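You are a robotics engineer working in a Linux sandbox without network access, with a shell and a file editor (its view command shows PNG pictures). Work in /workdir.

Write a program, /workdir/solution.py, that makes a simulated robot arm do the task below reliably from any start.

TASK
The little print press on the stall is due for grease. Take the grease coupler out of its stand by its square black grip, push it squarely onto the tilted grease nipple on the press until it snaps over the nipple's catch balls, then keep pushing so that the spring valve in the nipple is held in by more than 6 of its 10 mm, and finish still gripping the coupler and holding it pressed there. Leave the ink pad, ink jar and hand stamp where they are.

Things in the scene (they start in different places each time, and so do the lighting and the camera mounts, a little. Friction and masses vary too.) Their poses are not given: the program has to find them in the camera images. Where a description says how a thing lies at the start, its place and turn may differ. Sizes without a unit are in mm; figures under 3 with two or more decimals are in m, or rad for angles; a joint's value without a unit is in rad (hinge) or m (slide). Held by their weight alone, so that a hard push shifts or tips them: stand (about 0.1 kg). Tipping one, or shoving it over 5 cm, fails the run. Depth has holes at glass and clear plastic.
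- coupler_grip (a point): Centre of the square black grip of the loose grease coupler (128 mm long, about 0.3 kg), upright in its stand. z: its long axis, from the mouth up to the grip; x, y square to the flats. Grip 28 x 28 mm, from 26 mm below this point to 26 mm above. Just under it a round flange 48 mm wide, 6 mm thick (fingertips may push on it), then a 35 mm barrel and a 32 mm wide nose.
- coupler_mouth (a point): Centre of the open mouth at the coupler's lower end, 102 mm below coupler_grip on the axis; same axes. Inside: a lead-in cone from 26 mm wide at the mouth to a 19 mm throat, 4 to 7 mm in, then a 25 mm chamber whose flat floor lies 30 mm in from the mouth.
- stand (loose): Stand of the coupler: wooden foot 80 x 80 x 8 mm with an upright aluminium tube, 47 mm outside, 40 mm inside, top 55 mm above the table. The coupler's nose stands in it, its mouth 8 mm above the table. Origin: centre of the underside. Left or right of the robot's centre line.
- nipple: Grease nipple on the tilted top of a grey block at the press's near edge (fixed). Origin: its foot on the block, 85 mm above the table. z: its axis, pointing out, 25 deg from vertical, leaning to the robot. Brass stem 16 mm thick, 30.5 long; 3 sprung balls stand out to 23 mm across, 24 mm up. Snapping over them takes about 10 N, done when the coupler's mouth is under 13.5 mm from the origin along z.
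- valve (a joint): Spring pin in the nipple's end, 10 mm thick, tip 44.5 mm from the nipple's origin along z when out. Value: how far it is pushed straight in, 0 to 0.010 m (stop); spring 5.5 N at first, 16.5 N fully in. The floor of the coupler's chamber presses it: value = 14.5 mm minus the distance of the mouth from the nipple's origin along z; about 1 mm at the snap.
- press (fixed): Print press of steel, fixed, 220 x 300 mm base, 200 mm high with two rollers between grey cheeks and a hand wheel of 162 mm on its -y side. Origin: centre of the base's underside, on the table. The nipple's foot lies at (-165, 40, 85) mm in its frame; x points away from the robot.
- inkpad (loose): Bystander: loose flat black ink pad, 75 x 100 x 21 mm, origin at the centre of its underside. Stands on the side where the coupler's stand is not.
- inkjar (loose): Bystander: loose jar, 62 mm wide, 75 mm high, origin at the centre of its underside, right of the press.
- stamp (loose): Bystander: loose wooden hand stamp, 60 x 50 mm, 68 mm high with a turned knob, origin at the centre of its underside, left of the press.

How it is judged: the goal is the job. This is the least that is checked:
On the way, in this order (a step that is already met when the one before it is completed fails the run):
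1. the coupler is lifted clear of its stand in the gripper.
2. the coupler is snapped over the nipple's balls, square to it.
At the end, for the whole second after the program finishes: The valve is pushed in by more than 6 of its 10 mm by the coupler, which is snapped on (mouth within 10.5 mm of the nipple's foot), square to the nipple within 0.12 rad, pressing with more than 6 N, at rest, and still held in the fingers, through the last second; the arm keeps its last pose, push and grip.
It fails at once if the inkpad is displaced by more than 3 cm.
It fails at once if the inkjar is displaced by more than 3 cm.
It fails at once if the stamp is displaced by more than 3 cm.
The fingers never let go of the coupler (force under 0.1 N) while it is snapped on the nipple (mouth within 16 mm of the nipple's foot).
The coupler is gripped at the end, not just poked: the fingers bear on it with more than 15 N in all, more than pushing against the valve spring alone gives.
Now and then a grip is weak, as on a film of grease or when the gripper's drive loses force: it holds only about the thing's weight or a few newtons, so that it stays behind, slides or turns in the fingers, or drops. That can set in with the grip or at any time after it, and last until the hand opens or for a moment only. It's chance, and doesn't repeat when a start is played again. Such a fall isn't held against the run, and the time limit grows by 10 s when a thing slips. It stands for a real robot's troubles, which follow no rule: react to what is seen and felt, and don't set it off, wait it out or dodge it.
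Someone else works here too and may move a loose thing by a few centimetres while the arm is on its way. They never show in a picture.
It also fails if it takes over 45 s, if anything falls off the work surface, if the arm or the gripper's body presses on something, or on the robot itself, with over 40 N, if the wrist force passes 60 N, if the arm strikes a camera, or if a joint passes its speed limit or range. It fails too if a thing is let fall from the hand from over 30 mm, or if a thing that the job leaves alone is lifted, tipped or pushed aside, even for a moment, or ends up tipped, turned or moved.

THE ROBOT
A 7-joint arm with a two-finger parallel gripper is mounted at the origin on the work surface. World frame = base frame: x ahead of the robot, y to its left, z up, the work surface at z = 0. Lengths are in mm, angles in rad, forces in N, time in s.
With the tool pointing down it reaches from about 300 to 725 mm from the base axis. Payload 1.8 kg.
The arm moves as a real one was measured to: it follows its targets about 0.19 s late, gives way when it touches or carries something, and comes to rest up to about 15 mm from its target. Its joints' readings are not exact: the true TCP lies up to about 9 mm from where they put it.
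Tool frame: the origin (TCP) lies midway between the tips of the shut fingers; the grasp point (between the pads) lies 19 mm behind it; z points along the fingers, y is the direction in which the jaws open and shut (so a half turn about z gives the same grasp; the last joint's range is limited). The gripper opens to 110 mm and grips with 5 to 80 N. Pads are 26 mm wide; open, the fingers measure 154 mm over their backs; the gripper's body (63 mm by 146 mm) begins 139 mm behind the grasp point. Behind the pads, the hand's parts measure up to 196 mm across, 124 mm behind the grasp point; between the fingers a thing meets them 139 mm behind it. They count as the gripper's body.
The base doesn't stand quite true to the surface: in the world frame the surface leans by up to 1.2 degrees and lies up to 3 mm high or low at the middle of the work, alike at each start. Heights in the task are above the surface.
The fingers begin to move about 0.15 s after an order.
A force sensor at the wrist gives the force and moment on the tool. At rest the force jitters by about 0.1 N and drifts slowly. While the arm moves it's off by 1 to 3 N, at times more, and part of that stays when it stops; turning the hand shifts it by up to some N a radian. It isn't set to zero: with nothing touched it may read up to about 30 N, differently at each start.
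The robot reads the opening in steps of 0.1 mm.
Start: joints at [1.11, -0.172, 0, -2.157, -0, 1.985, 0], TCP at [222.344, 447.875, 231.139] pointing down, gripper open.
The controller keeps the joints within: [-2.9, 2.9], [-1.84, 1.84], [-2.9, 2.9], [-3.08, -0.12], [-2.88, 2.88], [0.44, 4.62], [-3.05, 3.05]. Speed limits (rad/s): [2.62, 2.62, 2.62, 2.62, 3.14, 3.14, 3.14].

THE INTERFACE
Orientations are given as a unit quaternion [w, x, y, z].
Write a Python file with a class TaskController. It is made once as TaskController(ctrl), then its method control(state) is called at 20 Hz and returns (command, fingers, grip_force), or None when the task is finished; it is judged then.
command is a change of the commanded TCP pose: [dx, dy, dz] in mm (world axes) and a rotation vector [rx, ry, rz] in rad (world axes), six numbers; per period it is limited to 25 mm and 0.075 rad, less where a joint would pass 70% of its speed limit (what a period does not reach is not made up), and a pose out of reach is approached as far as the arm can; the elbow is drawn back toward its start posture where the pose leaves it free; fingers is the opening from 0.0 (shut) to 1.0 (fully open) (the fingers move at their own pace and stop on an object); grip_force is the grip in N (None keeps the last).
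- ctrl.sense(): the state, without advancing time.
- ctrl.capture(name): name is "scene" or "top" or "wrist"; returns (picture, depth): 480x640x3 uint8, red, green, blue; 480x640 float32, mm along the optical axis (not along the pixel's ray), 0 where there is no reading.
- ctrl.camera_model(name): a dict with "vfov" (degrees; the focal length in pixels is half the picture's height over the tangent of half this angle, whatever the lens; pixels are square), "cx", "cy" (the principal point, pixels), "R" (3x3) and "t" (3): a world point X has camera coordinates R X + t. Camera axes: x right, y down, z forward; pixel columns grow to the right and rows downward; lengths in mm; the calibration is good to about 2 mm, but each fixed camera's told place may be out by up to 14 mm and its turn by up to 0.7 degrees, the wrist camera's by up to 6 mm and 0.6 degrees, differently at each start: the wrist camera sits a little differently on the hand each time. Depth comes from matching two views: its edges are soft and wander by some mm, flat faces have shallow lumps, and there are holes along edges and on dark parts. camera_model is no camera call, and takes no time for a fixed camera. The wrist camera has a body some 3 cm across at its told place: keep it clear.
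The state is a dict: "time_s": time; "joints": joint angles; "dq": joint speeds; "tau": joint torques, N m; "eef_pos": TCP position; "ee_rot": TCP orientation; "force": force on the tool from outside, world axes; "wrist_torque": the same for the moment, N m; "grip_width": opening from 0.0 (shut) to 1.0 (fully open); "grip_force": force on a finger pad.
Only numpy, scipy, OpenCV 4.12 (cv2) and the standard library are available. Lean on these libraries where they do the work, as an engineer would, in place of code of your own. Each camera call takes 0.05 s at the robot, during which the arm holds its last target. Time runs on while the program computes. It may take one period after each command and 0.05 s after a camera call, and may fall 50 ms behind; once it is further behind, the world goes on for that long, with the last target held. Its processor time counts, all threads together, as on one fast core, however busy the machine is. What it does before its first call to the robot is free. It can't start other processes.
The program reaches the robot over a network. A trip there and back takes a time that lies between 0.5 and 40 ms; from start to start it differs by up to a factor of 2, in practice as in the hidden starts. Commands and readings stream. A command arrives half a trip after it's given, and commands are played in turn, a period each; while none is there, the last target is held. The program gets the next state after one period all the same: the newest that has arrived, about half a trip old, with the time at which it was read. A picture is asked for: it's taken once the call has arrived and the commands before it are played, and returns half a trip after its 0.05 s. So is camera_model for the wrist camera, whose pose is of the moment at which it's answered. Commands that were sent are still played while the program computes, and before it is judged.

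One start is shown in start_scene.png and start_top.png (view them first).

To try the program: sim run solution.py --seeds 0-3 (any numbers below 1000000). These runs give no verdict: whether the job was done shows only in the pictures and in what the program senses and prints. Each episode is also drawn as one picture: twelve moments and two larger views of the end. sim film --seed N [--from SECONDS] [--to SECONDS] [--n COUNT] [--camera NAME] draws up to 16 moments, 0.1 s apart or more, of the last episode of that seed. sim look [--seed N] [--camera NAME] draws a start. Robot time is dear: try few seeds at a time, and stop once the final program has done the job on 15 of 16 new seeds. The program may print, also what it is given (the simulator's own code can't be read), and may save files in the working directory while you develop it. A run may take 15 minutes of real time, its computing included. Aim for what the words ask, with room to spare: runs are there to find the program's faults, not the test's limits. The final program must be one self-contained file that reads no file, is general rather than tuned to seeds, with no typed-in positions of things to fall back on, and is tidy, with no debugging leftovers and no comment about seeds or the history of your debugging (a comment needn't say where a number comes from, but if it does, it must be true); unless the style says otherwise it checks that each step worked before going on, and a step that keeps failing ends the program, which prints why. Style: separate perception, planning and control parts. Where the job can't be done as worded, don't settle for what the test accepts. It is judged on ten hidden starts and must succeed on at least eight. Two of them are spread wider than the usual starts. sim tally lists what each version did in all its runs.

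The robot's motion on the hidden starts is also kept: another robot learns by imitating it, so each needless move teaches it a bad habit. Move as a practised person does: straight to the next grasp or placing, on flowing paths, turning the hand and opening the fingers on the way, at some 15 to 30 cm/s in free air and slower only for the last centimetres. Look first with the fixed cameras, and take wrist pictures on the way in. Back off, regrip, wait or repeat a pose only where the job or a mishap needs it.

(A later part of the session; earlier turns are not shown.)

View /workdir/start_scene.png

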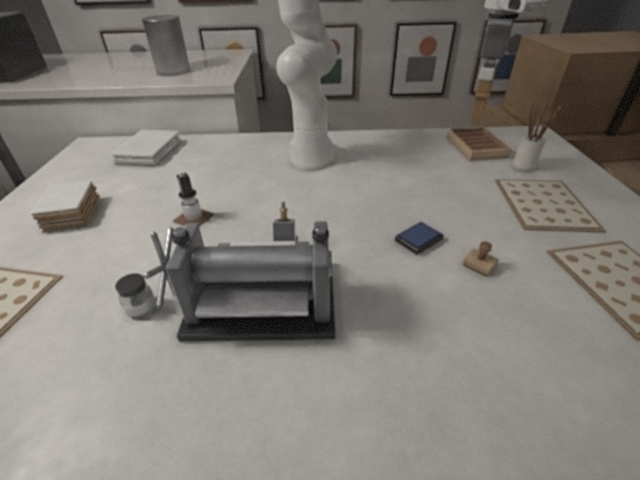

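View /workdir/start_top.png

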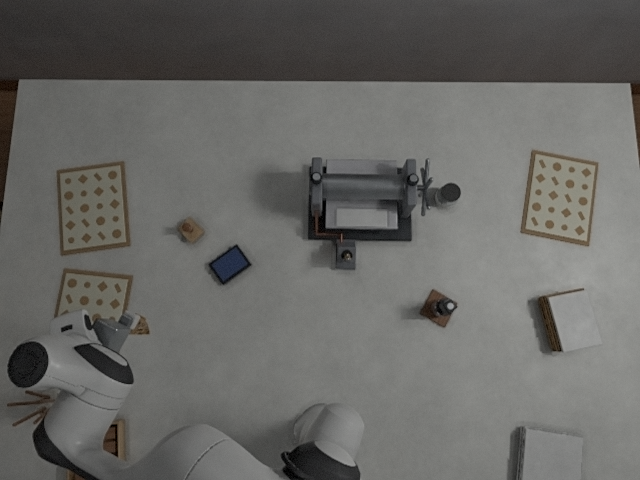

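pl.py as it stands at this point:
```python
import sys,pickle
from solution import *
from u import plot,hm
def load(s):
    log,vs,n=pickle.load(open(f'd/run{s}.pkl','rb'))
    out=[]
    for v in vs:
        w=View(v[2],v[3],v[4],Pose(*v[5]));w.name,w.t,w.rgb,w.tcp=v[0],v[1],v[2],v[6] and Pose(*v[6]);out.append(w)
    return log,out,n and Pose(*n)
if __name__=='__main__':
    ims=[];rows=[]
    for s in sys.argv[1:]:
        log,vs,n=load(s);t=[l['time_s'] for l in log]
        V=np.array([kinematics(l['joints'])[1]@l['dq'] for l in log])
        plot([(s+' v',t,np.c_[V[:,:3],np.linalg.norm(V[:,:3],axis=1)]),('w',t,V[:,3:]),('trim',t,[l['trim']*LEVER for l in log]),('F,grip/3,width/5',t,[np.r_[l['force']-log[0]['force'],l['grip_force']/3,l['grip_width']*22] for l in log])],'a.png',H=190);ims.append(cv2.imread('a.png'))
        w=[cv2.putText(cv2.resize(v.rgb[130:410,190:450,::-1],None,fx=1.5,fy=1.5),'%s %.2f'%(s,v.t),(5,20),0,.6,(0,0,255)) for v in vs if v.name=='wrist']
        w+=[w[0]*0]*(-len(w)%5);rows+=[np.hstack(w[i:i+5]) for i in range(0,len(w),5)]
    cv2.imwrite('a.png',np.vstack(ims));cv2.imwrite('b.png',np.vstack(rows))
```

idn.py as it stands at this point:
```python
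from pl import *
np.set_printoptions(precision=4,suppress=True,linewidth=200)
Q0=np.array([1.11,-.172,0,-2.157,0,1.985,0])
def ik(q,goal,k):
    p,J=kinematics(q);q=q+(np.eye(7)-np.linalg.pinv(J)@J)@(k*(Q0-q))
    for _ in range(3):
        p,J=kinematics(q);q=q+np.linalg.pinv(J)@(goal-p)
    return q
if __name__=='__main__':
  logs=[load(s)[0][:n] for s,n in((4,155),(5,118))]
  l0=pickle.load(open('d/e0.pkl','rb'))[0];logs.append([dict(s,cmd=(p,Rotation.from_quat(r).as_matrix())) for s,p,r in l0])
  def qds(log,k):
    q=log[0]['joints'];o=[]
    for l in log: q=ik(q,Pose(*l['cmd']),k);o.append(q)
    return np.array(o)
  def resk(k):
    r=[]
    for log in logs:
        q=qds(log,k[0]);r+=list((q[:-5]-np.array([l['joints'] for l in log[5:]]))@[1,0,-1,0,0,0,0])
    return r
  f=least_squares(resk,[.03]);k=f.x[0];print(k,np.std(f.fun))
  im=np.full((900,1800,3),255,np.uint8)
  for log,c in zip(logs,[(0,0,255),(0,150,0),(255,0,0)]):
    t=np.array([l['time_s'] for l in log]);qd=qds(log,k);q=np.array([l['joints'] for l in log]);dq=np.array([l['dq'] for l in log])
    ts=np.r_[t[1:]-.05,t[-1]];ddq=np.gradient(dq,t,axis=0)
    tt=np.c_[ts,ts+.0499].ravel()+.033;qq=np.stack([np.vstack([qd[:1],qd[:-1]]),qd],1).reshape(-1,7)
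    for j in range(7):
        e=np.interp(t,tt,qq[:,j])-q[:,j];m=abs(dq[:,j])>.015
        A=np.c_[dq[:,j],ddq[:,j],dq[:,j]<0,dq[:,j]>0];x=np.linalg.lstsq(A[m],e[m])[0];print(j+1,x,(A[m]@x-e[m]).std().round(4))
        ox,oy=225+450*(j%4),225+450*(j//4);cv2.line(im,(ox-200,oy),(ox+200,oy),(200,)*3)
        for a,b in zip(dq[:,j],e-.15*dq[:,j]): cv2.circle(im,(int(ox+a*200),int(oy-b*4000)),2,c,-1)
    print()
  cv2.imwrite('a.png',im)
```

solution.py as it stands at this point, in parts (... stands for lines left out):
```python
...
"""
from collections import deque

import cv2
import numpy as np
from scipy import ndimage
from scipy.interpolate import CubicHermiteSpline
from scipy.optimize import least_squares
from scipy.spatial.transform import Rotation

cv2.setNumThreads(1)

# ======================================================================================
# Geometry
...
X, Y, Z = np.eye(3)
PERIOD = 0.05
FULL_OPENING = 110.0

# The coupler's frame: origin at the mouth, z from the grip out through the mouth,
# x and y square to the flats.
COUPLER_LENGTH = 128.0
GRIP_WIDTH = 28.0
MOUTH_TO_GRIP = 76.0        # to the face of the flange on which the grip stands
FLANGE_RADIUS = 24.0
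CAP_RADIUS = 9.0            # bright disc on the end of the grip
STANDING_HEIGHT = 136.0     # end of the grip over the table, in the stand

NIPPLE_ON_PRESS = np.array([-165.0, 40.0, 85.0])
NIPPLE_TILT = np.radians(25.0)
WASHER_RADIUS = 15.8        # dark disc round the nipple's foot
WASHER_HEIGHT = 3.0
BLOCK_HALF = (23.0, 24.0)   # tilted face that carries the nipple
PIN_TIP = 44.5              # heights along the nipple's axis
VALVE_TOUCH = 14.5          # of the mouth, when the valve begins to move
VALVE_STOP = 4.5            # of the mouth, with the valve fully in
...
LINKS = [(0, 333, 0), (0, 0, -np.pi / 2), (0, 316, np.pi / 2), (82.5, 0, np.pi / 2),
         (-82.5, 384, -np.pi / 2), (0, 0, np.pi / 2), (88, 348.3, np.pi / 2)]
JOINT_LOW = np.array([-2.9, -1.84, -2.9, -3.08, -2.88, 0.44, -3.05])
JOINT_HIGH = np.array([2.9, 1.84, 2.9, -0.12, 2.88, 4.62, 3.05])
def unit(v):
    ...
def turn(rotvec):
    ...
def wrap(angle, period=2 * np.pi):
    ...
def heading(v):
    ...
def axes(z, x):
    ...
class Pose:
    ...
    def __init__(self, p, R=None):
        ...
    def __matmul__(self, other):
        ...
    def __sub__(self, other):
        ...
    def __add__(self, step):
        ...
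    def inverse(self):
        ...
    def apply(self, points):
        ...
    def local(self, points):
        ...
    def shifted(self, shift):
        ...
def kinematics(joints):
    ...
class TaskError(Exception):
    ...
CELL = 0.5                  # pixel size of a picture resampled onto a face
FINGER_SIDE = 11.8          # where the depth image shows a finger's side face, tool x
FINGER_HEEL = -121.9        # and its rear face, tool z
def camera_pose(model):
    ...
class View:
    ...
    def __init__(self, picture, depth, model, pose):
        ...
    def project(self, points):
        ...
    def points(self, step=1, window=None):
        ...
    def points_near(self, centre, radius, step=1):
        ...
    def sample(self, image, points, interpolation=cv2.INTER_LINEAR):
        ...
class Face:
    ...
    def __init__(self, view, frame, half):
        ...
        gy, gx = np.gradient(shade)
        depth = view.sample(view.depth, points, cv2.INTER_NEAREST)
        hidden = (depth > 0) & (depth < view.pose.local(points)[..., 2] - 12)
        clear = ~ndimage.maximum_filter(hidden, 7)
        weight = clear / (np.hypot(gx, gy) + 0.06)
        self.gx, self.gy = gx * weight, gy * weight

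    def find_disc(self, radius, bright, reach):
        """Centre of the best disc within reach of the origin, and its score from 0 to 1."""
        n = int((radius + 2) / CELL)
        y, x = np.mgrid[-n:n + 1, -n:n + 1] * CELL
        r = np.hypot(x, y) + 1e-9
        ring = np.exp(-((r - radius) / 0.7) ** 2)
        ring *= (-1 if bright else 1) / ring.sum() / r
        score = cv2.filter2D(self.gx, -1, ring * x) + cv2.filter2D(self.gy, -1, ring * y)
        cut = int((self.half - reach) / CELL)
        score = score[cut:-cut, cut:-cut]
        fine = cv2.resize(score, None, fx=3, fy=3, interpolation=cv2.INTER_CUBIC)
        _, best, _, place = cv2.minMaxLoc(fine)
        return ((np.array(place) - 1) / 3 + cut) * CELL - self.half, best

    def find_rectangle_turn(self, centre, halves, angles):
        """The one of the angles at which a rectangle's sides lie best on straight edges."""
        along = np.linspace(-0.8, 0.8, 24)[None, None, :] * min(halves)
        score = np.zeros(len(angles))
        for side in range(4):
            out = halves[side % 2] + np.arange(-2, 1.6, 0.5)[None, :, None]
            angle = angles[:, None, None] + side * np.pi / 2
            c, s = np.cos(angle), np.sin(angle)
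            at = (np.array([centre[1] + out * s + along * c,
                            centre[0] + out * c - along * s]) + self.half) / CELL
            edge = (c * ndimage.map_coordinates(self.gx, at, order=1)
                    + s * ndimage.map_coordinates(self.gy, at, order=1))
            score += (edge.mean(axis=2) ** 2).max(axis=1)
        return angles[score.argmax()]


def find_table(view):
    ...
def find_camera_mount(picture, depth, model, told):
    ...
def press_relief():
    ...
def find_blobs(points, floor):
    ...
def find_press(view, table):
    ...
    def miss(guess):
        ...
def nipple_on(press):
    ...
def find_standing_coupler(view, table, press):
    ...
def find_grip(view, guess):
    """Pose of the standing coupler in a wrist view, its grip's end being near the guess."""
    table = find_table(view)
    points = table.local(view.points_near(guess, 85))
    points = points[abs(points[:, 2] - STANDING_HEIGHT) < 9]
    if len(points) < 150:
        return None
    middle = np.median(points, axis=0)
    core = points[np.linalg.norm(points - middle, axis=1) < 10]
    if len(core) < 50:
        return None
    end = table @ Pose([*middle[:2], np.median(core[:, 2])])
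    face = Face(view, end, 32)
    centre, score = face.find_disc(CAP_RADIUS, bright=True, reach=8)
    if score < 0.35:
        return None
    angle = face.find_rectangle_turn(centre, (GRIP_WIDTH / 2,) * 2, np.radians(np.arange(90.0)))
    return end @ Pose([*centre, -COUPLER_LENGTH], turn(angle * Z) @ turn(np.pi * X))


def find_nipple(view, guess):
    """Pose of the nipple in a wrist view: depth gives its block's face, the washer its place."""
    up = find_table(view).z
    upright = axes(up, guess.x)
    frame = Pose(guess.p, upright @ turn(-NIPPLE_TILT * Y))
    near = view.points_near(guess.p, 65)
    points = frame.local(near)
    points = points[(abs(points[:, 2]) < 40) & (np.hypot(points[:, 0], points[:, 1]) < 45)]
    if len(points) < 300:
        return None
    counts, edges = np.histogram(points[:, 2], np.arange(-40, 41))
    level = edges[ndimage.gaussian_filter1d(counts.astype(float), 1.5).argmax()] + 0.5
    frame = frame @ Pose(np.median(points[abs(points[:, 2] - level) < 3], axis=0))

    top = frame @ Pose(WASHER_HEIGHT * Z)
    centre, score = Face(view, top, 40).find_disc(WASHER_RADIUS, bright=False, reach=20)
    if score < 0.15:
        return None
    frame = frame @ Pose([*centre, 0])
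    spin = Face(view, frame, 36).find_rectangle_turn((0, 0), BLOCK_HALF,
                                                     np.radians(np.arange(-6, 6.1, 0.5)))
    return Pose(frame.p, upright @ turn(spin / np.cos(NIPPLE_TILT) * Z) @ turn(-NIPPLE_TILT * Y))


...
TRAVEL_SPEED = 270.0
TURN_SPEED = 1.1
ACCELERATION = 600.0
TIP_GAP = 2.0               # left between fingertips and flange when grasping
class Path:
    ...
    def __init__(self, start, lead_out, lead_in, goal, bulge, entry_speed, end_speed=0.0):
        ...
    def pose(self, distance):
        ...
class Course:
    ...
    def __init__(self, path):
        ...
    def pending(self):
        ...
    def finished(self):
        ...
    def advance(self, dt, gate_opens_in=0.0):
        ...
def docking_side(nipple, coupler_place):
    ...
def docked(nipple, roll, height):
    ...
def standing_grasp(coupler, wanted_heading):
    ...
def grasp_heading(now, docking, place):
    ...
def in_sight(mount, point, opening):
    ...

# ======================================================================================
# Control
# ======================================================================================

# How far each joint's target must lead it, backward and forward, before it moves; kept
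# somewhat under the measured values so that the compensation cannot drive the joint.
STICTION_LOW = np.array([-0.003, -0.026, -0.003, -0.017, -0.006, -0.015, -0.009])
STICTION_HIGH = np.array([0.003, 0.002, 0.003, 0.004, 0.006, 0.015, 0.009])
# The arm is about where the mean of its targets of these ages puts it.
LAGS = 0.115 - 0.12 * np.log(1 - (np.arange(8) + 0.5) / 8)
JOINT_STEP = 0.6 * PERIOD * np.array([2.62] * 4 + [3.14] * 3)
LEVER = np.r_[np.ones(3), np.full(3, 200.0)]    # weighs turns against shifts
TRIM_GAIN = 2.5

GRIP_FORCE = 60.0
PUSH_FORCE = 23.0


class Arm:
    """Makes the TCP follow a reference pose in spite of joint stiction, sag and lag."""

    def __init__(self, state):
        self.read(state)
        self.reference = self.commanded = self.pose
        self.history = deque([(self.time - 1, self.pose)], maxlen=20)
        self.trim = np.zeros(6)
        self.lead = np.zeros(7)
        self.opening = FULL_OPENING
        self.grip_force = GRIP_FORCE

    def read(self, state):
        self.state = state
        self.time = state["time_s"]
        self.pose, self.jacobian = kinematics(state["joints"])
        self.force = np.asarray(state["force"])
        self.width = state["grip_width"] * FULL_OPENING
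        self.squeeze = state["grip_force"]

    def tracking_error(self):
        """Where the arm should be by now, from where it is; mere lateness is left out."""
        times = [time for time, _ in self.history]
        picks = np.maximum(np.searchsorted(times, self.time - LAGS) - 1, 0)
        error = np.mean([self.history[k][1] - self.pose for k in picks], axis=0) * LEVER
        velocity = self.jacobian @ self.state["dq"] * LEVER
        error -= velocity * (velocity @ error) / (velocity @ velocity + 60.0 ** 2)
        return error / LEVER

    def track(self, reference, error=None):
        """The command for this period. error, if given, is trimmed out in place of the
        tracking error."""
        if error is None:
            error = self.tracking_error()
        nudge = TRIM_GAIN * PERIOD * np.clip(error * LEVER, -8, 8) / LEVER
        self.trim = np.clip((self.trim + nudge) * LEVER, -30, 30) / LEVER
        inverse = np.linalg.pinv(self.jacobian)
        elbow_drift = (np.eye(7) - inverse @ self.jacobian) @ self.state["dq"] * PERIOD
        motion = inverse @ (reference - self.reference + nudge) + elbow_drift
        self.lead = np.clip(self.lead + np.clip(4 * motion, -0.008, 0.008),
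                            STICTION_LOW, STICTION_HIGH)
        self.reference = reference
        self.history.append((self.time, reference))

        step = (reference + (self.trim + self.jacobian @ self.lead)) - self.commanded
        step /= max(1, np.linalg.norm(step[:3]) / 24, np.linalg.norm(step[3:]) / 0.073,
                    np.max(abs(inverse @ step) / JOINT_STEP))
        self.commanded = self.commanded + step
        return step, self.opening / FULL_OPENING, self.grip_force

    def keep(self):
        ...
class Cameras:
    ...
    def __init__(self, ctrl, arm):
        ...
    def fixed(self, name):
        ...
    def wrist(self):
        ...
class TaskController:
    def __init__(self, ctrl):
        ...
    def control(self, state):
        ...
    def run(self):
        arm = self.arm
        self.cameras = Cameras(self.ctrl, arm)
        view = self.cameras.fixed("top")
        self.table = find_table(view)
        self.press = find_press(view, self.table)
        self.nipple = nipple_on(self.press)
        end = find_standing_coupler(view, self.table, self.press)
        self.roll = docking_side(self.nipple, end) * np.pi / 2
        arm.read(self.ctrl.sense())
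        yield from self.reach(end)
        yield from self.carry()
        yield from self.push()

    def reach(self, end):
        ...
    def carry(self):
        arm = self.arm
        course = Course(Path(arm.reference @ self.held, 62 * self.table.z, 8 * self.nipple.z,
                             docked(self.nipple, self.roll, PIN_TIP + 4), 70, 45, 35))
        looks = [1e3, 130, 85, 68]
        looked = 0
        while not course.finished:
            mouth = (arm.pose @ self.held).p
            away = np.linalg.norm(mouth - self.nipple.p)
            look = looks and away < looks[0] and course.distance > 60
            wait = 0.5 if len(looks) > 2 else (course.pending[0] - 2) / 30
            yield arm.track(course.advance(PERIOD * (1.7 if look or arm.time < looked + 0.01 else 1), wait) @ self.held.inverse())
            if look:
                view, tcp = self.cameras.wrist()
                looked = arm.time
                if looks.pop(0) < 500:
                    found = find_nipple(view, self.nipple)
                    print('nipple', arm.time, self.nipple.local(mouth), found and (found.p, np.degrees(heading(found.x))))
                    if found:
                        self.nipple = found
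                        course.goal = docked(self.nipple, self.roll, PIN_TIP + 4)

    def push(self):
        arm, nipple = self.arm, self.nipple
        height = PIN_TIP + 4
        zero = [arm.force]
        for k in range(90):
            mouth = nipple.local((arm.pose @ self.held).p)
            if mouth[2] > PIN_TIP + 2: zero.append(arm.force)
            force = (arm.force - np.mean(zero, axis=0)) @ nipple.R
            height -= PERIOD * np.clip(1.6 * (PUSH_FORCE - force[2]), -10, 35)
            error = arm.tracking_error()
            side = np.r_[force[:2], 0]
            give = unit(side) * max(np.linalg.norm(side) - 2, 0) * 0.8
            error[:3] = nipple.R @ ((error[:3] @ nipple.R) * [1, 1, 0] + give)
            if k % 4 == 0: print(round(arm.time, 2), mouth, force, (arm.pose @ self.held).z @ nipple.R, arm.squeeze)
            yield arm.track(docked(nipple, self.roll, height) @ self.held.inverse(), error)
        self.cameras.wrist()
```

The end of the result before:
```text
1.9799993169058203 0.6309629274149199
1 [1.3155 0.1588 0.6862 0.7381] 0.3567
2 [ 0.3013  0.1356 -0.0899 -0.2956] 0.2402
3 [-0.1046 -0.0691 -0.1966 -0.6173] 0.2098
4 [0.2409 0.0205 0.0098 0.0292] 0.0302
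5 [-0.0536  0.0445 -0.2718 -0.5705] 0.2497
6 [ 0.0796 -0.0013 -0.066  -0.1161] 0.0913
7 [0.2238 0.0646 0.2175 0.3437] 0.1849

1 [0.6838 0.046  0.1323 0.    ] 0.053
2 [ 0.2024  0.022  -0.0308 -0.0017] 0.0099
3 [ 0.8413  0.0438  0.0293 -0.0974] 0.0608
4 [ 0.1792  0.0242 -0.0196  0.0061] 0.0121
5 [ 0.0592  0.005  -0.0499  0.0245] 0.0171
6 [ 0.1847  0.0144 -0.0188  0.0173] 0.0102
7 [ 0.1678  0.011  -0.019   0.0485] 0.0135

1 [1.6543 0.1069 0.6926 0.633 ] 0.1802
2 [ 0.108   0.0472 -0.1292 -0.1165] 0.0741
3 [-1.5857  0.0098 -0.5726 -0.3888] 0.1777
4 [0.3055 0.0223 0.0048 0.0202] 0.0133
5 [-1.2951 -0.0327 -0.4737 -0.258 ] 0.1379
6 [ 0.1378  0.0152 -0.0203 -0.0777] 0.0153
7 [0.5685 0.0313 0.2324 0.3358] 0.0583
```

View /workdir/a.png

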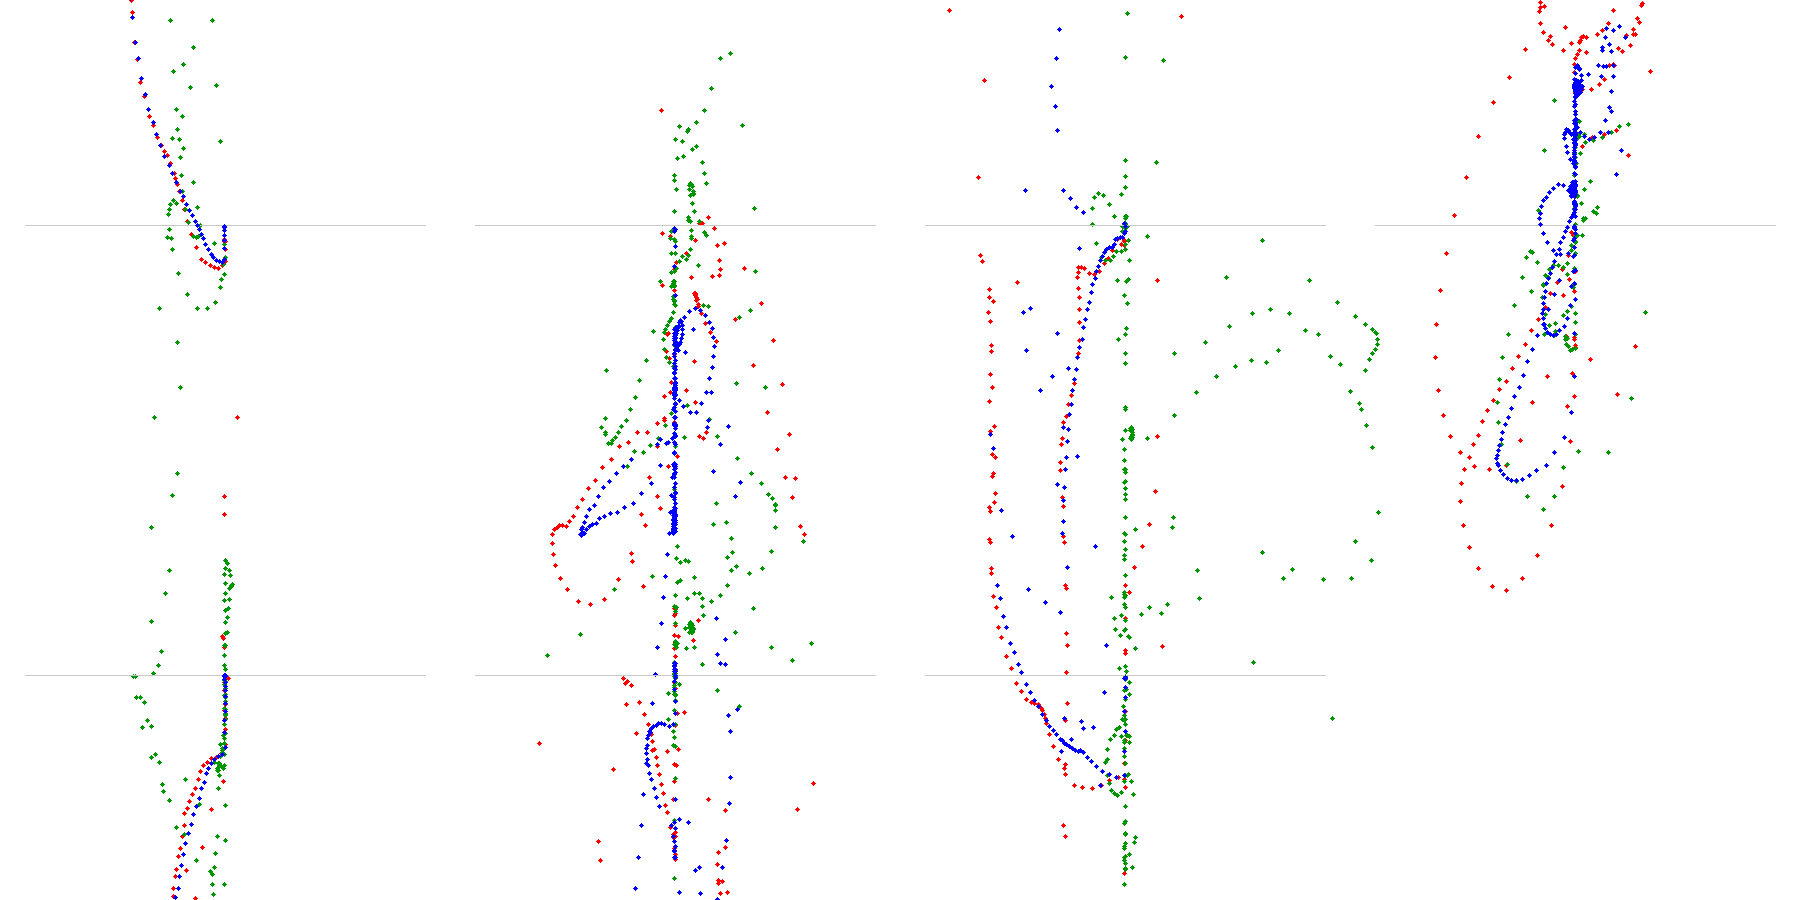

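```bash
cd /workdir; python3 - <<'E'
s=open('idn.py').read()
s=s.replace("""    for l in log: q=ik(q,Pose(*l['cmd']),k);o.append(q)""","""    t=[l['time_s'] for l in log];Q=np.array([l['joints'] for l in log])
    for l,tn in zip(log,t[1:]+t[-1:]): o.append(ik(np.array([np.interp(tn+.2,t,c) for c in Q.T]),Pose(*l['cmd']),0))""").replace("  f=least_squares(resk,[.03]);k=f.x[0];print(k,np.std(f.fun))","  k=0").replace("e-.15*dq[:,j]","e-.18*dq[:,j]-.012*ddq[:,j]").replace("    print()","    print(q[::15])")
open('idn.py','w').write(s)
E
python3 idn.py
```

View /workdir/a.png

```text
1 [ 0.1609  0.0187 -0.003  -0.002 ] 0.0076
2 [ 0.2509  0.025  -0.0254 -0.0018] 0.0078
3 [ 0.1596  0.0075 -0.0079  0.0049] 0.0081
4 [ 0.2319  0.024  -0.0185  0.0068] 0.0118
5 [ 0.1832  0.0095 -0.0156  0.0189] 0.0059
6 [ 0.1885  0.0146 -0.009   0.012 ] 0.0106
7 [ 0.1767  0.0111 -0.0187  0.0189] 0.01
[[ 1.11   -0.1724 -0.0005 -2.1557  0.      1.9853 -0.    ]
 [ 1.0507 -0.3436 -0.0802 -2.3182 -0.0256  1.9853 -0.1208]
 [ 0.8101 -0.7425 -0.2726 -2.6234 -0.1863  1.8818 -0.4827]
 [ 0.4751 -0.7789 -0.4981 -2.6071 -0.3437  1.8744 -0.9769]
 [ 0.2595 -0.3268 -0.7523 -2.3369 -0.2704  2.0639 -1.5454]
 [ 0.0711  0.0474 -0.7118 -2.1659 -0.0273  2.1796 -2.4114]
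 [-0.1001  0.0887 -0.5557 -2.2406  0.0297  2.3284 -2.5328]
 [-0.2093 -0.059  -0.3907 -2.1563 -0.0399  2.112  -2.4155]
 [-0.2092 -0.4384 -0.032  -2.5296 -0.0325  2.3686 -1.7134]
 [-0.2023 -0.4422  0.2746 -2.6041 -0.0525  2.585  -1.1936]
 [-0.2146 -0.3031  0.3017 -2.5302 -0.1667  2.6299 -1.0957]]
1 [ 0.169   0.0147 -0.0048  0.    ] 0.0048
2 [ 0.203   0.0222 -0.03   -0.0018] 0.0098
3 [0.2027 0.0183 0.0081 0.0034] 0.0049
4 [ 0.1785  0.0244 -0.0194  0.0053] 0.0116
5 [ 0.187   0.0096 -0.023   0.0212] 0.0036
6 [ 0.1685  0.0144 -0.0235  0.0233] 0.0084
7 [ 0.1894  0.0111 -0.0181  0.0305] 0.0105
[[ 1.11   -0.1724 -0.0005 -2.1558  0.      1.9853 -0.    ]
 [ 1.0136 -0.1905 -0.0658 -2.1692 -0.0016  1.9853  0.1324]
 [ 0.8546 -0.1872 -0.0696 -2.1722 -0.0207  1.9853  0.9814]
 [ 0.7464 -0.0049 -0.0733 -2.2854 -0.0246  2.2704  1.4178]
 [ 0.7377  0.0173 -0.0659 -2.3216 -0.0132  2.3465  1.383 ]
 [ 0.6573 -0.1771 -0.0627 -2.2245 -0.0386  2.1328  1.5272]
 [ 0.4124 -0.264   0.0482 -2.434  -0.3348  2.4682  2.3426]
 [ 0.3564 -0.1852  0.0483 -2.4037 -0.386   2.5598  2.3655]]
1 [ 0.1925  0.0141  0.005  -0.0037] 0.0055
2 [ 0.2384  0.0254 -0.0305  0.0007] 0.007
3 [ 0.2028  0.0077  0.0036 -0.0083] 0.0077
4 [ 0.2492  0.0208 -0.0214  0.0051] 0.0088
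5 [ 0.2022  0.0102 -0.0082  0.0107] 0.0026
6 [ 0.2074  0.0137 -0.0057  0.0152] 0.0061
7 [ 0.1714  0.0126 -0.0177  0.0137] 0.0045
[[ 1.11   -0.1724 -0.0005 -2.1557 -0.      1.9853  0.    ]
 [ 1.0875 -0.2221 -0.0348 -2.2126 -0.0002  1.9853 -0.0417]
 [ 0.9311 -0.5396 -0.1792 -2.4833 -0.0922  1.9418 -0.2816]
 [ 0.5822 -0.7579 -0.4036 -2.5922 -0.2767  1.8706 -0.7342]
 [ 0.291  -0.573  -0.5959 -2.4247 -0.33    1.9174 -1.2182]
 [ 0.1463 -0.4064 -0.5781 -2.3176 -0.2445  1.9546 -1.4087]
 [-0.0042 -0.3708 -0.4421 -2.3157 -0.1817  1.9626 -1.459 ]
 [-0.1202 -0.3128 -0.349  -2.3631 -0.1367  2.0569 -1.4991]
 [-0.2074 -0.2685 -0.2748 -2.412  -0.1051  2.1371 -1.5257]
 [-0.2745 -0.2667 -0.2097 -2.4122 -0.0839  2.1376 -1.5418]
 [-0.2763 -0.346  -0.0707 -2.4739 -0.0446  2.2046 -1.4989]
 [-0.1641 -0.4888  0.1194 -2.5579 -0.0231  2.3349 -1.3073]
 [-0.085  -0.5106  0.246  -2.5614 -0.0425  2.4393 -1.1461]
 [-0.0582 -0.5106  0.2355 -2.5614 -0.077   2.4456 -1.1103]
 [-0.0341 -0.5008  0.2094 -2.564  -0.1088  2.4608 -1.0877]
 [-0.0341 -0.3925  0.1942 -2.5811 -0.1643  2.576  -1.0478]
 [-0.0228 -0.3919  0.1803 -2.5812 -0.1783  2.5768 -1.0387]
 [-0.0111 -0.3865  0.166  -2.5808 -0.1922  2.5822 -1.0301]
 [-0.0014 -0.3699  0.1541 -2.5679 -0.2034  2.5841 -1.0233]
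 [ 0.015  -0.3665  0.1514 -2.5648 -0.2137  2.5841 -1.0021]
 [ 0.0236 -0.3636  0.1505 -2.5624 -0.2214  2.5841 -0.9889]
 [ 0.036  -0.3636  0.1382 -2.5506 -0.222   2.584  -0.9886]
 [ 0.0437 -0.3636  0.1307 -2.5479 -0.2223  2.5841 -0.9886]
 [ 0.0525 -0.3646  0.1254 -2.548  -0.2224  2.5839 -0.9886]
 [ 0.0561 -0.3675  0.1204 -2.55   -0.2233  2.5833 -0.9886]
 [ 0.0562 -0.3721  0.1029 -2.555  -0.2266  2.5833 -0.9886]
 [ 0.0562 -0.3726  0.1026 -2.5582 -0.2275  2.5833 -0.9886]
 [ 0.0561 -0.3725  0.1026 -2.5707 -0.2326  2.5832 -0.9886]]
```

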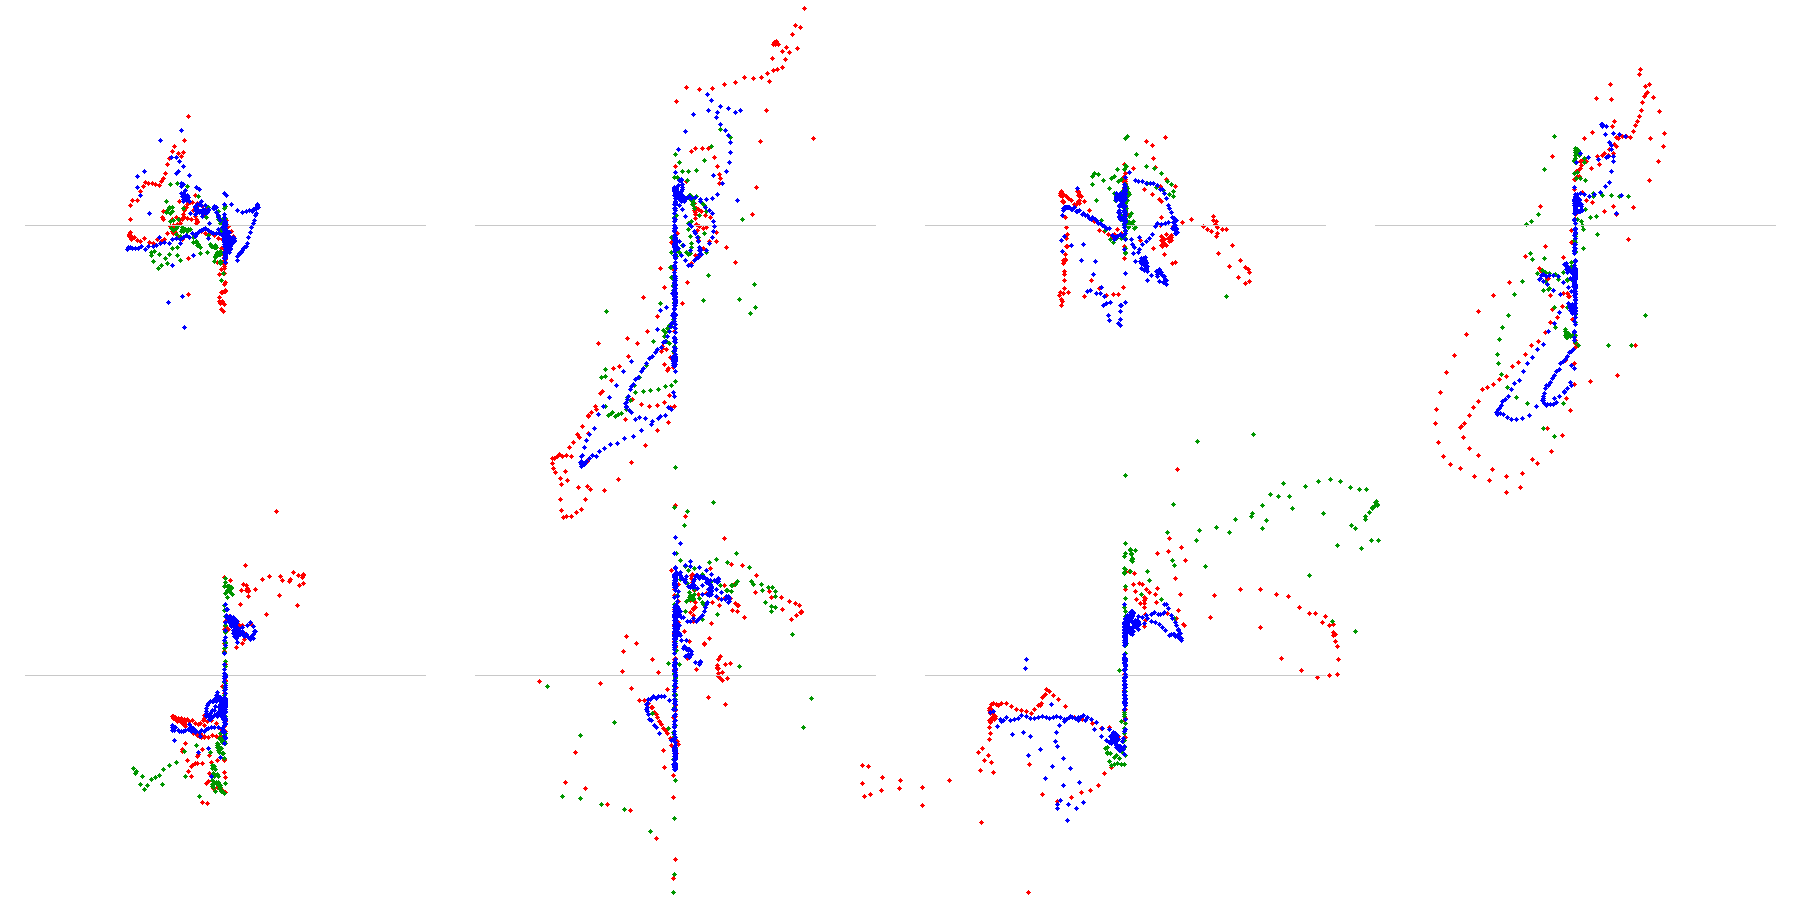

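```bash
cd /workdir; cat > tune.py <<'E'
import os;os.environ['OMP_NUM_THREADS']='1'
from solution import *
import solution as S
from idn import ik,Q0
from multiprocessing import Pool
class Sim:
    def __init__(s,rng):
        s.q=Q0.copy();s.v=np.zeros(7);s.qd=[Q0.copy()]*3;s.cmd=kinematics(Q0)[0];s.t=0;s.rng=rng
        s.F=np.array([.004,.017,.004,.013,.014,.018,.016])*rng.uniform(.7,1.3,7);s.b=np.array([0,-.013,0,-.007,0,0,0])
        s.tau=np.array([.15,.21,.16,.2,.165,.165,.16])*rng.uniform(.9,1.1,7);s.m=np.array([.008,.014,.007,.012,.003,.004,.003])
    def st(s): return dict(time_s=s.t,joints=s.q.copy(),dq=s.v+s.rng.normal(0,.002,7),force=np.zeros(3),grip_width=1,grip_force=0)
    def step(s,c):
        s.cmd=s.cmd+c;s.qd.append(ik(s.qd[-1],s.cmd,.012))
        for i in range(10):
            qd=s.qd[-3]+(s.qd[-2]-s.qd[-3])*(i+1)/10
            p=s.m*s.v+.005*(qd-s.q-s.b);s.v=np.sign(p)*np.maximum(abs(p)-.005*s.F,0)/(s.m+.005*s.tau);s.q=s.q+.005*s.v
        s.t+=.05
class A(Arm):
    def track(self, reference):
        P=self.P;error=np.clip(self.tracking_error()*LEVER,-8,8)/LEVER
        sp=np.linalg.norm(self.jacobian@self.state['dq']*LEVER)
        nudge=P['ki']*PERIOD*error/(1+(sp/P['v0'])**2)
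        self.trim=self.trim+nudge
        inverse=np.linalg.pinv(self.jacobian)
        drift=(np.eye(7)-inverse@self.jacobian)@self.state['dq']*PERIOD
        move=inverse@(reference-self.reference)+drift
        F=np.array([.004,.017,.004,.013,.014,.018,.016])*P['f'];b=np.array([0,-.014,0,-.006,0,0,0])
        self.lead=np.clip(self.lead+np.clip(P['g']*move+P['ge']*inverse@error,-P['r'],P['r']),b-F,b+F)
        self.mv=getattr(self,'mv',0)*.5+.5*move
        self.reference=reference;self.history.append((self.time,reference))
        step=(reference+(self.trim+P['kp']*error+self.jacobian@(self.lead+P['x']*self.mv*[0,1,0,1,0,0,0])))-self.commanded
        self.commanded=self.commanded+step;return step
def ep(P,seed):
    rng=np.random.default_rng(seed);sim=Sim(rng);a=A(sim.st());a.P=P;sg=rng.choice([-1,1])
    c=np.array([rng.uniform(330,430),-sg*rng.uniform(200,330),8]);n=Pose([rng.uniform(490,620),rng.uniform(-80,180),85],turn(rng.uniform(-.3,.3)*Z)@turn(-NIPPLE_TILT*Y))
    h=grasp_heading(1.11,heading(n.x)+sg*np.pi/2,c);cp=Pose(c,axes(-Z,turn(h*Z)@X));g=standing_grasp(cp,h)
    co=Course(Path(a.reference,np.zeros(3),62*Z,g,100,110));jerk=[]
    def tick(r): s=a.track(r);jerk.append(s*LEVER);sim.step(s);a.read(sim.st())
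    g=g+np.r_[rng.normal(0,8,3),0,0,rng.uniform(-.7,.7)]
    while not co.finished:
        if np.linalg.norm(a.pose.p-g.p)<190: co.goal=g
        s,an=co.pending;tick(co.advance(.05,max((s-6)/60,(an-.2)/.7)))
    for _ in range(6): tick(co.advance(.05))
    e1=np.linalg.norm((a.pose-g)[:3]);held=Pose(78*Z);sim.b=sim.b+[0,-.003,0,.003,0,.003,0]
    g=docked(n,sg*np.pi/2,48.5);co=Course(Path(a.reference@held,62*Z,P['li']*n.z,g.shifted(rng.normal(0,7,3)),70,P['es'],35))
    while not co.finished:
        if np.linalg.norm((a.pose@held).p-n.p)<150: co.goal=g
        tick(co.advance(.05,(co.pending[0]-2)/30)@held.inverse())
    e2=[0]
    for k in range(1,16):
        tick(docked(n,sg*np.pi/2,48.5-1.75*k)@held.inverse());m=n.local((a.pose@held).p)
        if m[2]<46:e2.append(np.hypot(*m[:2]))
    return e1,max(e2),np.sqrt((np.diff(jerk,axis=0)**2).sum(1).mean())
def ev(P):
    r=np.array([ep(P,s) for s in range(24)]);return r.mean(0),r.max(0)
if __name__=='__main__':
    P=dict(ki=2.5,v0=1e4,f=.75,g=4,ge=.5,r=.008,kp=0,x=0,li=8,es=45);print(ev(P));P.update(li=20,es=60)
    with Pool(4) as pool:
        for k,vs in [('x',[0,.5,1,1.3]),('f',[.7,.85,1,1.1]),('v0',[80,150,300,1e4]),('kp',[0,.3,.6,1]),('g',[2,4,8,16]),('r',[.005,.008,.012,.02]),('ge',[0,.5,1,2]),('ki',[1,1.7,2.5,3.5]),('kp',[0,.3,.6,1]),('f',[.7,.85,1,1.1])]:
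            R=pool.map(ev,[dict(P,**{k:v}) for v in vs])
            for v,r in zip(vs,R):print(k,v,*r)
            P[k]=vs[np.argmin([r[0][:2].sum()+.3*r[1][:2].sum()+.3*r[0][2] for r in R])]
    print(P)
E
time python3 tune.py
```

```text
(array([3.5403, 3.5756, 2.0938]), array([5.4201, 7.2893, 2.3858]))
x 0 [3.5403 2.7039 2.08  ] [5.4201 6.1719 2.3522]
x 0.5 [2.2296 2.46   2.1589] [4.7632 4.6342 2.4655]
x 1 [2.2644 2.1154 2.2494] [5.2335 4.8989 2.5602]
x 1.3 [3.1181 2.0423 2.3226] [5.8749 3.8938 2.6501]
f 0.7 [2.5019 2.0749 2.2321] [5.405  3.5943 2.5554]
f 0.85 [1.8951 2.2015 2.2592] [4.9018 5.0707 2.5808]
f 1 [1.6835 2.6723 2.2892] [4.412  6.2849 2.5553]
f 1.1 [1.7624 2.7958 2.3075] [3.9484 6.3309 2.5595]
v0 80 [1.815  2.2539 2.267 ] [4.1546 6.2192 2.4983]
v0 150 [1.8593 1.917  2.2614] [3.1235 4.0633 2.4998]
v0 300 [1.9126 2.0657 2.2684] [3.851  4.8182 2.5495]
v0 10000.0 [1.8951 2.2015 2.2592] [4.9018 5.0707 2.5808]
kp 0 [1.8593 1.917  2.2614] [3.1235 4.0633 2.4998]
kp 0.3 [1.459  1.6267 2.2833] [2.561  4.8656 2.5425]
kp 0.6 [1.2363 1.6062 2.3117] [2.1079 4.6711 2.6137]
kp 1 [1.0636 1.4818 2.3889] [1.7586 3.0388 2.7564]
g 2 [0.9883 1.3304 2.2761] [1.8547 3.0768 2.6067]
g 4 [1.0636 1.4818 2.3889] [1.7586 3.0388 2.7564]
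g 8 [1.2422 2.5856 2.5134] [2.5045 7.3201 2.8275]
g 16 [1.3778 3.2583 2.6305] [3.2382 8.4527 3.04  ]
r 0.005 [0.9829 1.3809 1.9836] [1.8505 3.0915 2.3017]
r 0.008 [0.9883 1.3304 2.2761] [1.8547 3.0768 2.6067]
r 0.012 [0.9891 1.3236 2.6108] [1.8603 3.0727 2.9571]
r 0.02 [0.9901 1.3297 2.8275] [1.8632 3.0756 3.2272]
ge 0 [1.2286 2.1426 1.9586] [2.9619 5.1595 2.3152]
ge 0.5 [0.9829 1.3809 1.9836] [1.8505 3.0915 2.3017]
ge 1 [1.0496 1.6072 2.0282] [2.4093 3.2833 2.3174]
ge 2 [1.3289 1.8017 2.2221] [3.6181 3.2822 2.5656]
ki 1 [1.1811 1.6263 1.9683] [2.8312 3.7014 2.2522]
ki 1.7 [1.0751 1.4443 1.9754] [2.2158 3.001  2.2805]
ki 2.5 [0.9829 1.3809 1.9836] [1.8505 3.0915 2.3017]
ki 3.5 [0.8975 1.3858 1.9959] [1.9367 3.4583 2.3149]
kp 0 [1.9398 1.8365 1.8284] [4.7967 4.5975 2.0477]
kp 0.3 [1.5574 1.4545 1.8413] [3.5536 3.2499 2.0652]
kp 0.6 [1.2963 1.38   1.8805] [2.2838 3.5992 2.1364]
kp 1 [0.9829 1.3809 1.9836] [1.8505 3.0915 2.3017]
f 0.7 [1.3067 1.3228 1.9715] [2.1765 2.5396 2.4274]
f 0.85 [0.9829 1.3809 1.9836] [1.8505 3.0915 2.3017]
f 1 [0.8595 1.4321 2.0229] [1.7484 3.4014 2.2592]
f 1.1 [0.8743 1.6435 2.0437] [1.5844 3.589  2.2527]
{'ki': 2.5, 'v0': 150, 'f': 0.85, 'g': 2, 'ge': 0.5, 'r': 0.005, 'kp': 1, 'x': 1, 'li': 20, 'es': 60}

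real	2m3.844s
user	7m6.391s
sys	0m0.182s
```

```bash
cd /workdir; cat > ed.py <<'E'
def sub(f,a,b):
    s=open('src/'+f).read();assert s.count(a)==1,(s.count(a),a);open('src/'+f,'w').write(s.replace(a,b))
def between(f,a,z,b):
    s=open('src/'+f).read();i=s.index(a);j=s.index(z,i) if z else len(s);open('src/'+f,'w').write(s[:i]+b+s[j:])
G,P,L,C,T='1_common.py','2_perception.py','3_planning.py','4_control.py','5_task.py'
E
python3 - <<'E'
from ed import *
between(C,"STICTION_LOW =","# The arm is about",'''STICTION_LOW = np.array([-0.003, -0.028, -0.003, -0.017, -0.010, -0.015, -0.012])
STICTION_HIGH = np.array([0.003, 0.000, 0.003, 0.005, 0.010, 0.015, 0.012])
EXTRA_LAG = np.array([0, 0.05, 0, 0.05, 0, 0, 0])       # shoulder and elbow are slower
''')
sub(C,"TRIM_GAIN = 2.5\n","TRIM_GAIN = 2.5\nDIRECT_GAIN = 0.6\n")
sub(C,"        self.lead = np.zeros(7)\n","        self.lead = np.zeros(7)\n        self.joint_rates = np.zeros(7)\n")
sub(C,"        self.force = np.as",'        self.velocity = self.jacobian @ state["dq"] * LEVER\n        self.speed = np.linalg.norm(self.velocity)\n        self.force = np.as')
between(C,'        velocity = self.jacobian @ self.state','        return error / LEVER',"        error -= self.velocity * (self.velocity @ error) / (self.speed ** 2 + 60.0 ** 2)\n")
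between(C,"        nudge = TRIM","        step /= max",'''        error = np.clip(error * LEVER, -8, 8) / LEVER
        nudge = TRIM_GAIN * PERIOD * error / (1 + (self.speed / 150) ** 2)
        self.trim = np.clip((self.trim + nudge) * LEVER, -30, 30) / LEVER
        inverse = np.linalg.pinv(self.jacobian)
        elbow_drift = (np.eye(7) - inverse @ self.jacobian) @ self.state["dq"] * PERIOD
        motion = inverse @ (reference - self.reference) + elbow_drift
        self.lead = np.clip(self.lead + np.clip(2 * motion + 0.5 * inverse @ error, -0.005, 0.005),
                            STICTION_LOW, STICTION_HIGH)
        self.joint_rates = (self.joint_rates + motion / PERIOD) / 2
        self.reference = reference
        self.history.append((self.time, reference))

        ahead = self.jacobian @ (self.lead + EXTRA_LAG * self.joint_rates)
        step = (reference + (ahead + self.trim + DIRECT_GAIN * error)) - self.commanded
''')
between(P,"    def find_disc","    def find_rectangle_turn",'''    def disc_score(self, radius):
        """For each centre, from -1 for a dark disc to 1 for a bright one."""
        n = int((radius + 2) / CELL)
        y, x = np.mgrid[-n:n + 1, -n:n + 1] * CELL
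        r = np.hypot(x, y) + 1e-9
        ring = np.exp(-((r - radius) / 0.7) ** 2)
        ring /= -ring.sum() * r
        return cv2.filter2D(self.gx, -1, ring * x) + cv2.filter2D(self.gy, -1, ring * y)

    def rectangle_score(self, halves):
        """For each centre, from 0 to 1, how well an unturned rectangle's sides lie on edges."""
        score = np.zeros_like(self.gx)
        for gradient, half, across in zip((self.gx, self.gy), halves, (1, 0)):
            edge = abs(ndimage.uniform_filter1d(gradient, int(1.6 * half / CELL), 1 - across))
            edge = ndimage.gaussian_filter1d(edge, 1.5, across)
            for sign in (-1, 1):
                score += np.roll(edge, sign * round(half / CELL), across) / 4
        return score

    def peak(self, score, reach):
        """Place and value of the best score within reach of the origin."""
        cut = int((self.half - reach) / CELL)
        _, best, _, place = cv2.minMaxLoc(score[cut:-cut, cut:-cut])
        return (np.array(place) + cut) * CELL - self.half, best

''')
sub(P,"face.find_disc(CAP_RADIUS, bright=True, reach=8)","face.peak(face.disc_score(CAP_RADIUS), 8)")
between(P,"    near = view.points_near(guess.p, 65)","    spin = Face",'''    points = frame.local(view.points_near(guess.p, 65))
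    points = points[(abs(points[:, 2]) < 25) & (np.hypot(points[:, 0], points[:, 1]) < 55)]
    counts, edges = np.histogram(points[:, 2], np.arange(-25, 26))
    level = edges[ndimage.gaussian_filter1d(counts.astype(float), 1.5).argmax()] + 0.5
    points = points[abs(points[:, 2] - level) < 3]
    if len(points) < 300:
        return None
    frame = frame @ Pose(np.median(points, axis=0))

    face = Face(view, frame @ Pose(WASHER_HEIGHT * Z), 44)
    centre, score = face.peak(abs(face.disc_score(WASHER_RADIUS))
                              + face.rectangle_score(BLOCK_HALF), 18)
    print('   score', score, centre)
    if score < 0.3:
        return None
    frame = frame @ Pose([*centre, 0])
''')
open('src/'+P,'a').write('''def find_in_hand(view, tcp, guess, search):
    """The coupler's pose in the tool frame, or None if it is not seen between the fingers.

    The pads leave it free to slide along x and z and to swing about y. Its section is matched
    to the depth midway between them, near the guess or, with search, over all such poses.
    """
    eye = tcp.local(view.pose.p)[::2]
    angles = np.arange(-0.66, 0.22, 0.003)
    rays = np.c_[np.sin(angles), np.cos(angles)]
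    aims = np.insert(eye + 230 * rays, 1, 0, axis=1)[:, None] + np.outer(np.linspace(-4, 4, 7), Y)
    aims = tcp.apply(aims)
    depth = view.sample(view.depth, aims, cv2.INTER_NEAREST)
    valid = (depth > 0).sum(axis=1) >= 5
    ranges = np.median(depth * 230 / view.pose.local(aims)[..., 2], axis=1)[valid]
    angles = angles[valid]

    def match(x, z, swing):
        """Rays that end on the section, less those that pass it; (x, z) is the grip's middle."""
        c, s = np.cos(swing), np.sin(swing)
        eye_x = c * (eye[0] - x) - s * (eye[1] - z)
        eye_z = s * (eye[0] - x) + c * (eye[1] - z) - GRIP_MIDDLE
        dx, dz = np.sin(angles - swing) + 1e-9, np.cos(angles - swing) + 1e-9
        hit, slant = np.inf, 1.0
        for radius, back, front in SECTION:
            side, end = radius / abs(dx), (front - back) / 2 / abs(dz)
            to_axis, to_middle = -eye_x / dx, ((front + back) / 2 - eye_z) / dz
            enter = np.maximum(to_axis - side, to_middle - end)
            first = enter < np.minimum(np.minimum(to_axis + side, to_middle + end), hit)
            slant = np.where(first, np.where(enter > to_middle - end, abs(dx), abs(dz)), slant)
            hit = np.where(first, enter, hit)
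        beyond = ranges - hit
        return np.sum(1 / (1 + (beyond * np.maximum(slant, 0.2) / 2.5) ** 2)
                      - np.clip(beyond / 40 - 0.5, 0, 1), axis=-1)

    start = np.r_[guess.apply(-GRIP_MIDDLE * Z)[::2], np.arctan2(guess.z[0], guess.z[2])]
    if search:
        grid = np.mgrid[-20:21:5, -34:22:5, -1.2:1.7:0.1].reshape(3, -1, 1)
        start = grid[:, match(*grid).argmax(), 0]
    simplex = start + np.vstack([np.zeros(3), np.diag([2, 2, 0.03])])
    fit = minimize(lambda pose: -match(*pose), start, method="Nelder-Mead",
                   options={"initial_simplex": simplex, "xatol": 0.1, "fatol": 0.1, "maxfev": 90})
    print('   match', -fit.fun)
    if -fit.fun < 40:
        return None
    return Pose([fit.x[0], 0, fit.x[1]], turn(fit.x[2] * Y)) @ Pose(GRIP_MIDDLE * Z)


''')
sub(G,"FLANGE_RADIUS = 24.0\n","GRIP_MIDDLE = 102.0         # from the mouth\n# Half width, and z from and to, of grip, flange, barrel and nose.\nSECTION = [(14.0, -128.0, -76.0), (24.0, -76.0, -70.0), (17.5, -70.0, -35.0), (16.0, -35.0, 0.0)]\n")
sub(G,"import least_squares","import least_squares, minimize")
sub(T,"        self.press = find_press","""        drop = (self.table.apply(500 * X)[2] - 5) * Z
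        view.pose, self.table = view.pose.shifted(-drop), self.table.shifted(-drop)
        self.press = find_press""")
sub(T,"8 * self.nipple.z","20 * self.nipple.z");sub(T,"70, 45, 35","55, 60, 35");sub(T,"[1e3, 130, 85, 68]","[1e3, 170, 90]");sub(T,"len(looks) > 2","len(looks) > 1")
sub(T,"                if looks.pop","                h = find_in_hand(view, tcp, self.held, False); print('hand', h and (h.p, h.z))\n                if looks.pop")
sub(T,"k % 4 == 0","k in (3, 7, 11, 30, 50, 69)");sub(T,"range(90)","range(70)")
E
cat src/[1-5]*.py > solution.py; cat > t2.py <<'E'
from pl import *
import time
for s in sys.argv[1:]:
    log,vs,n=load(s)
    for v in vs[3:]:
        for se in (0,1):
            t=time.time();h=find_in_hand(v,v.tcp,Pose(78*Z),se);print(s,v.t,h and (h.p,h.z),round(time.time()-t,3))
        f=find_nipple(v,n.shifted([12,-12,5]));print('      nip',f and n.local(f.p))
E
python3 t2.py 4 5
```

```text
   match 70.1564261194024
4 5.525 (array([ 9.117,  0.   , 80.262]), array([0.016, 0.   , 1.   ])) 0.013
   match 70.5454525654263
4 5.525 (array([ 9.339,  0.   , 80.303]), array([0.019, 0.   , 1.   ])) 0.38
      nip None
   match 72.13691263614109
4 6.9083 (array([ 6.586,  0.   , 80.184]), array([-0.006,  0.   ,  1.   ])) 0.009
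   match 72.12143201474899
4 6.9083 (array([ 6.259,  0.   , 80.136]), array([-0.009,  0.   ,  1.   ])) 0.217
   score 0.8564976453781128 [ 2.5 -3. ]
      nip [-1.247 -0.746 -1.014]
   match 67.761207101818
4 7.1833 (array([ 4.401,  0.   , 79.866]), array([-0.023,  0.   ,  1.   ])) 0.014
   match 68.5496228773336
4 7.1833 (array([ 6.781,  0.   , 80.074]), array([-0.003,  0.   ,  1.   ])) 0.33
   score 0.8591647148132324 [-1. -4.]
      nip [-0.931 -0.502 -0.168]
   match 67.9793639614217
4 7.7583 (array([ 2.68 ,  0.   , 79.834]), array([-0.046,  0.   ,  0.999])) 0.016
   match 69.70618652497184
4 7.7583 (array([ 7.171,  0.   , 80.337]), array([0.002, 0.   , 1.   ])) 0.27
   score 0.5484046936035156 [ -1.5 -14.5]
      nip [ 0.122  0.131 -0.143]
   match 72.53254871566836
4 12.3417 (array([ 8.397,  0.   , 80.361]), array([0.012, 0.   , 1.   ])) 0.015
   match 72.22352805984937
4 12.3417 (array([ 8.135,  0.   , 80.383]), array([0.006, 0.   , 1.   ])) 0.264
   score 0.3135719895362854 [ 1. -1.]
      nip [-1.764 19.388 -0.954]
   match 71.75149252833612
5 3.8667 (array([-4.731,  0.   , 76.307]), array([-0.028,  0.   ,  1.   ])) 0.016
   match 71.79302174481272
5 3.8667 (array([-4.919,  0.   , 76.226]), array([-0.03,  0.  ,  1.  ])) 0.286
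      nip None
   match 74.40677478767083
5 5.05 (array([-3.186,  0.   , 76.586]), array([-0.013,  0.   ,  1.   ])) 0.012
   match 74.46042292593673
5 5.05 (array([-3.687,  0.   , 76.509]), array([-0.019,  0.   ,  1.   ])) 0.237
   score 0.7558853626251221 [1.5 8. ]
      nip [ 0.487 -0.362  0.301]
   match 73.71107872503144
5 5.2333 (array([-3.783,  0.   , 76.499]), array([-0.018,  0.   ,  1.   ])) 0.008
   match 73.8234859847037
5 5.2333 (array([-4.57 ,  0.   , 76.348]), array([-0.029,  0.   ,  1.   ])) 0.266
   score 0.7219210863113403 [-1.  10.5]
      nip [0.13  0.123 0.305]
   match 74.58265325543826
5 5.8667 (array([-3.718,  0.   , 76.254]), array([-0.021,  0.   ,  1.   ])) 0.01
   match 74.46649362723139
5 5.8667 (array([-3.638,  0.   , 76.181]), array([-0.022,  0.   ,  1.   ])) 0.217
   score 0.49503642320632935 [-2.5 14. ]
      nip [-0.272  0.143  0.086]
   match 74.9448742866533
5 10.45 (array([-3.7  ,  0.   , 76.208]), array([-0.019,  0.   ,  1.   ])) 0.01
   match 74.94487428665326
5 10.45 (array([-3.7  ,  0.   , 76.208]), array([-0.019,  0.   ,  1.   ])) 0.239
   score 0.3823090195655823 [2. 8.]
      nip [-2.458 -8.097 -0.955]
```

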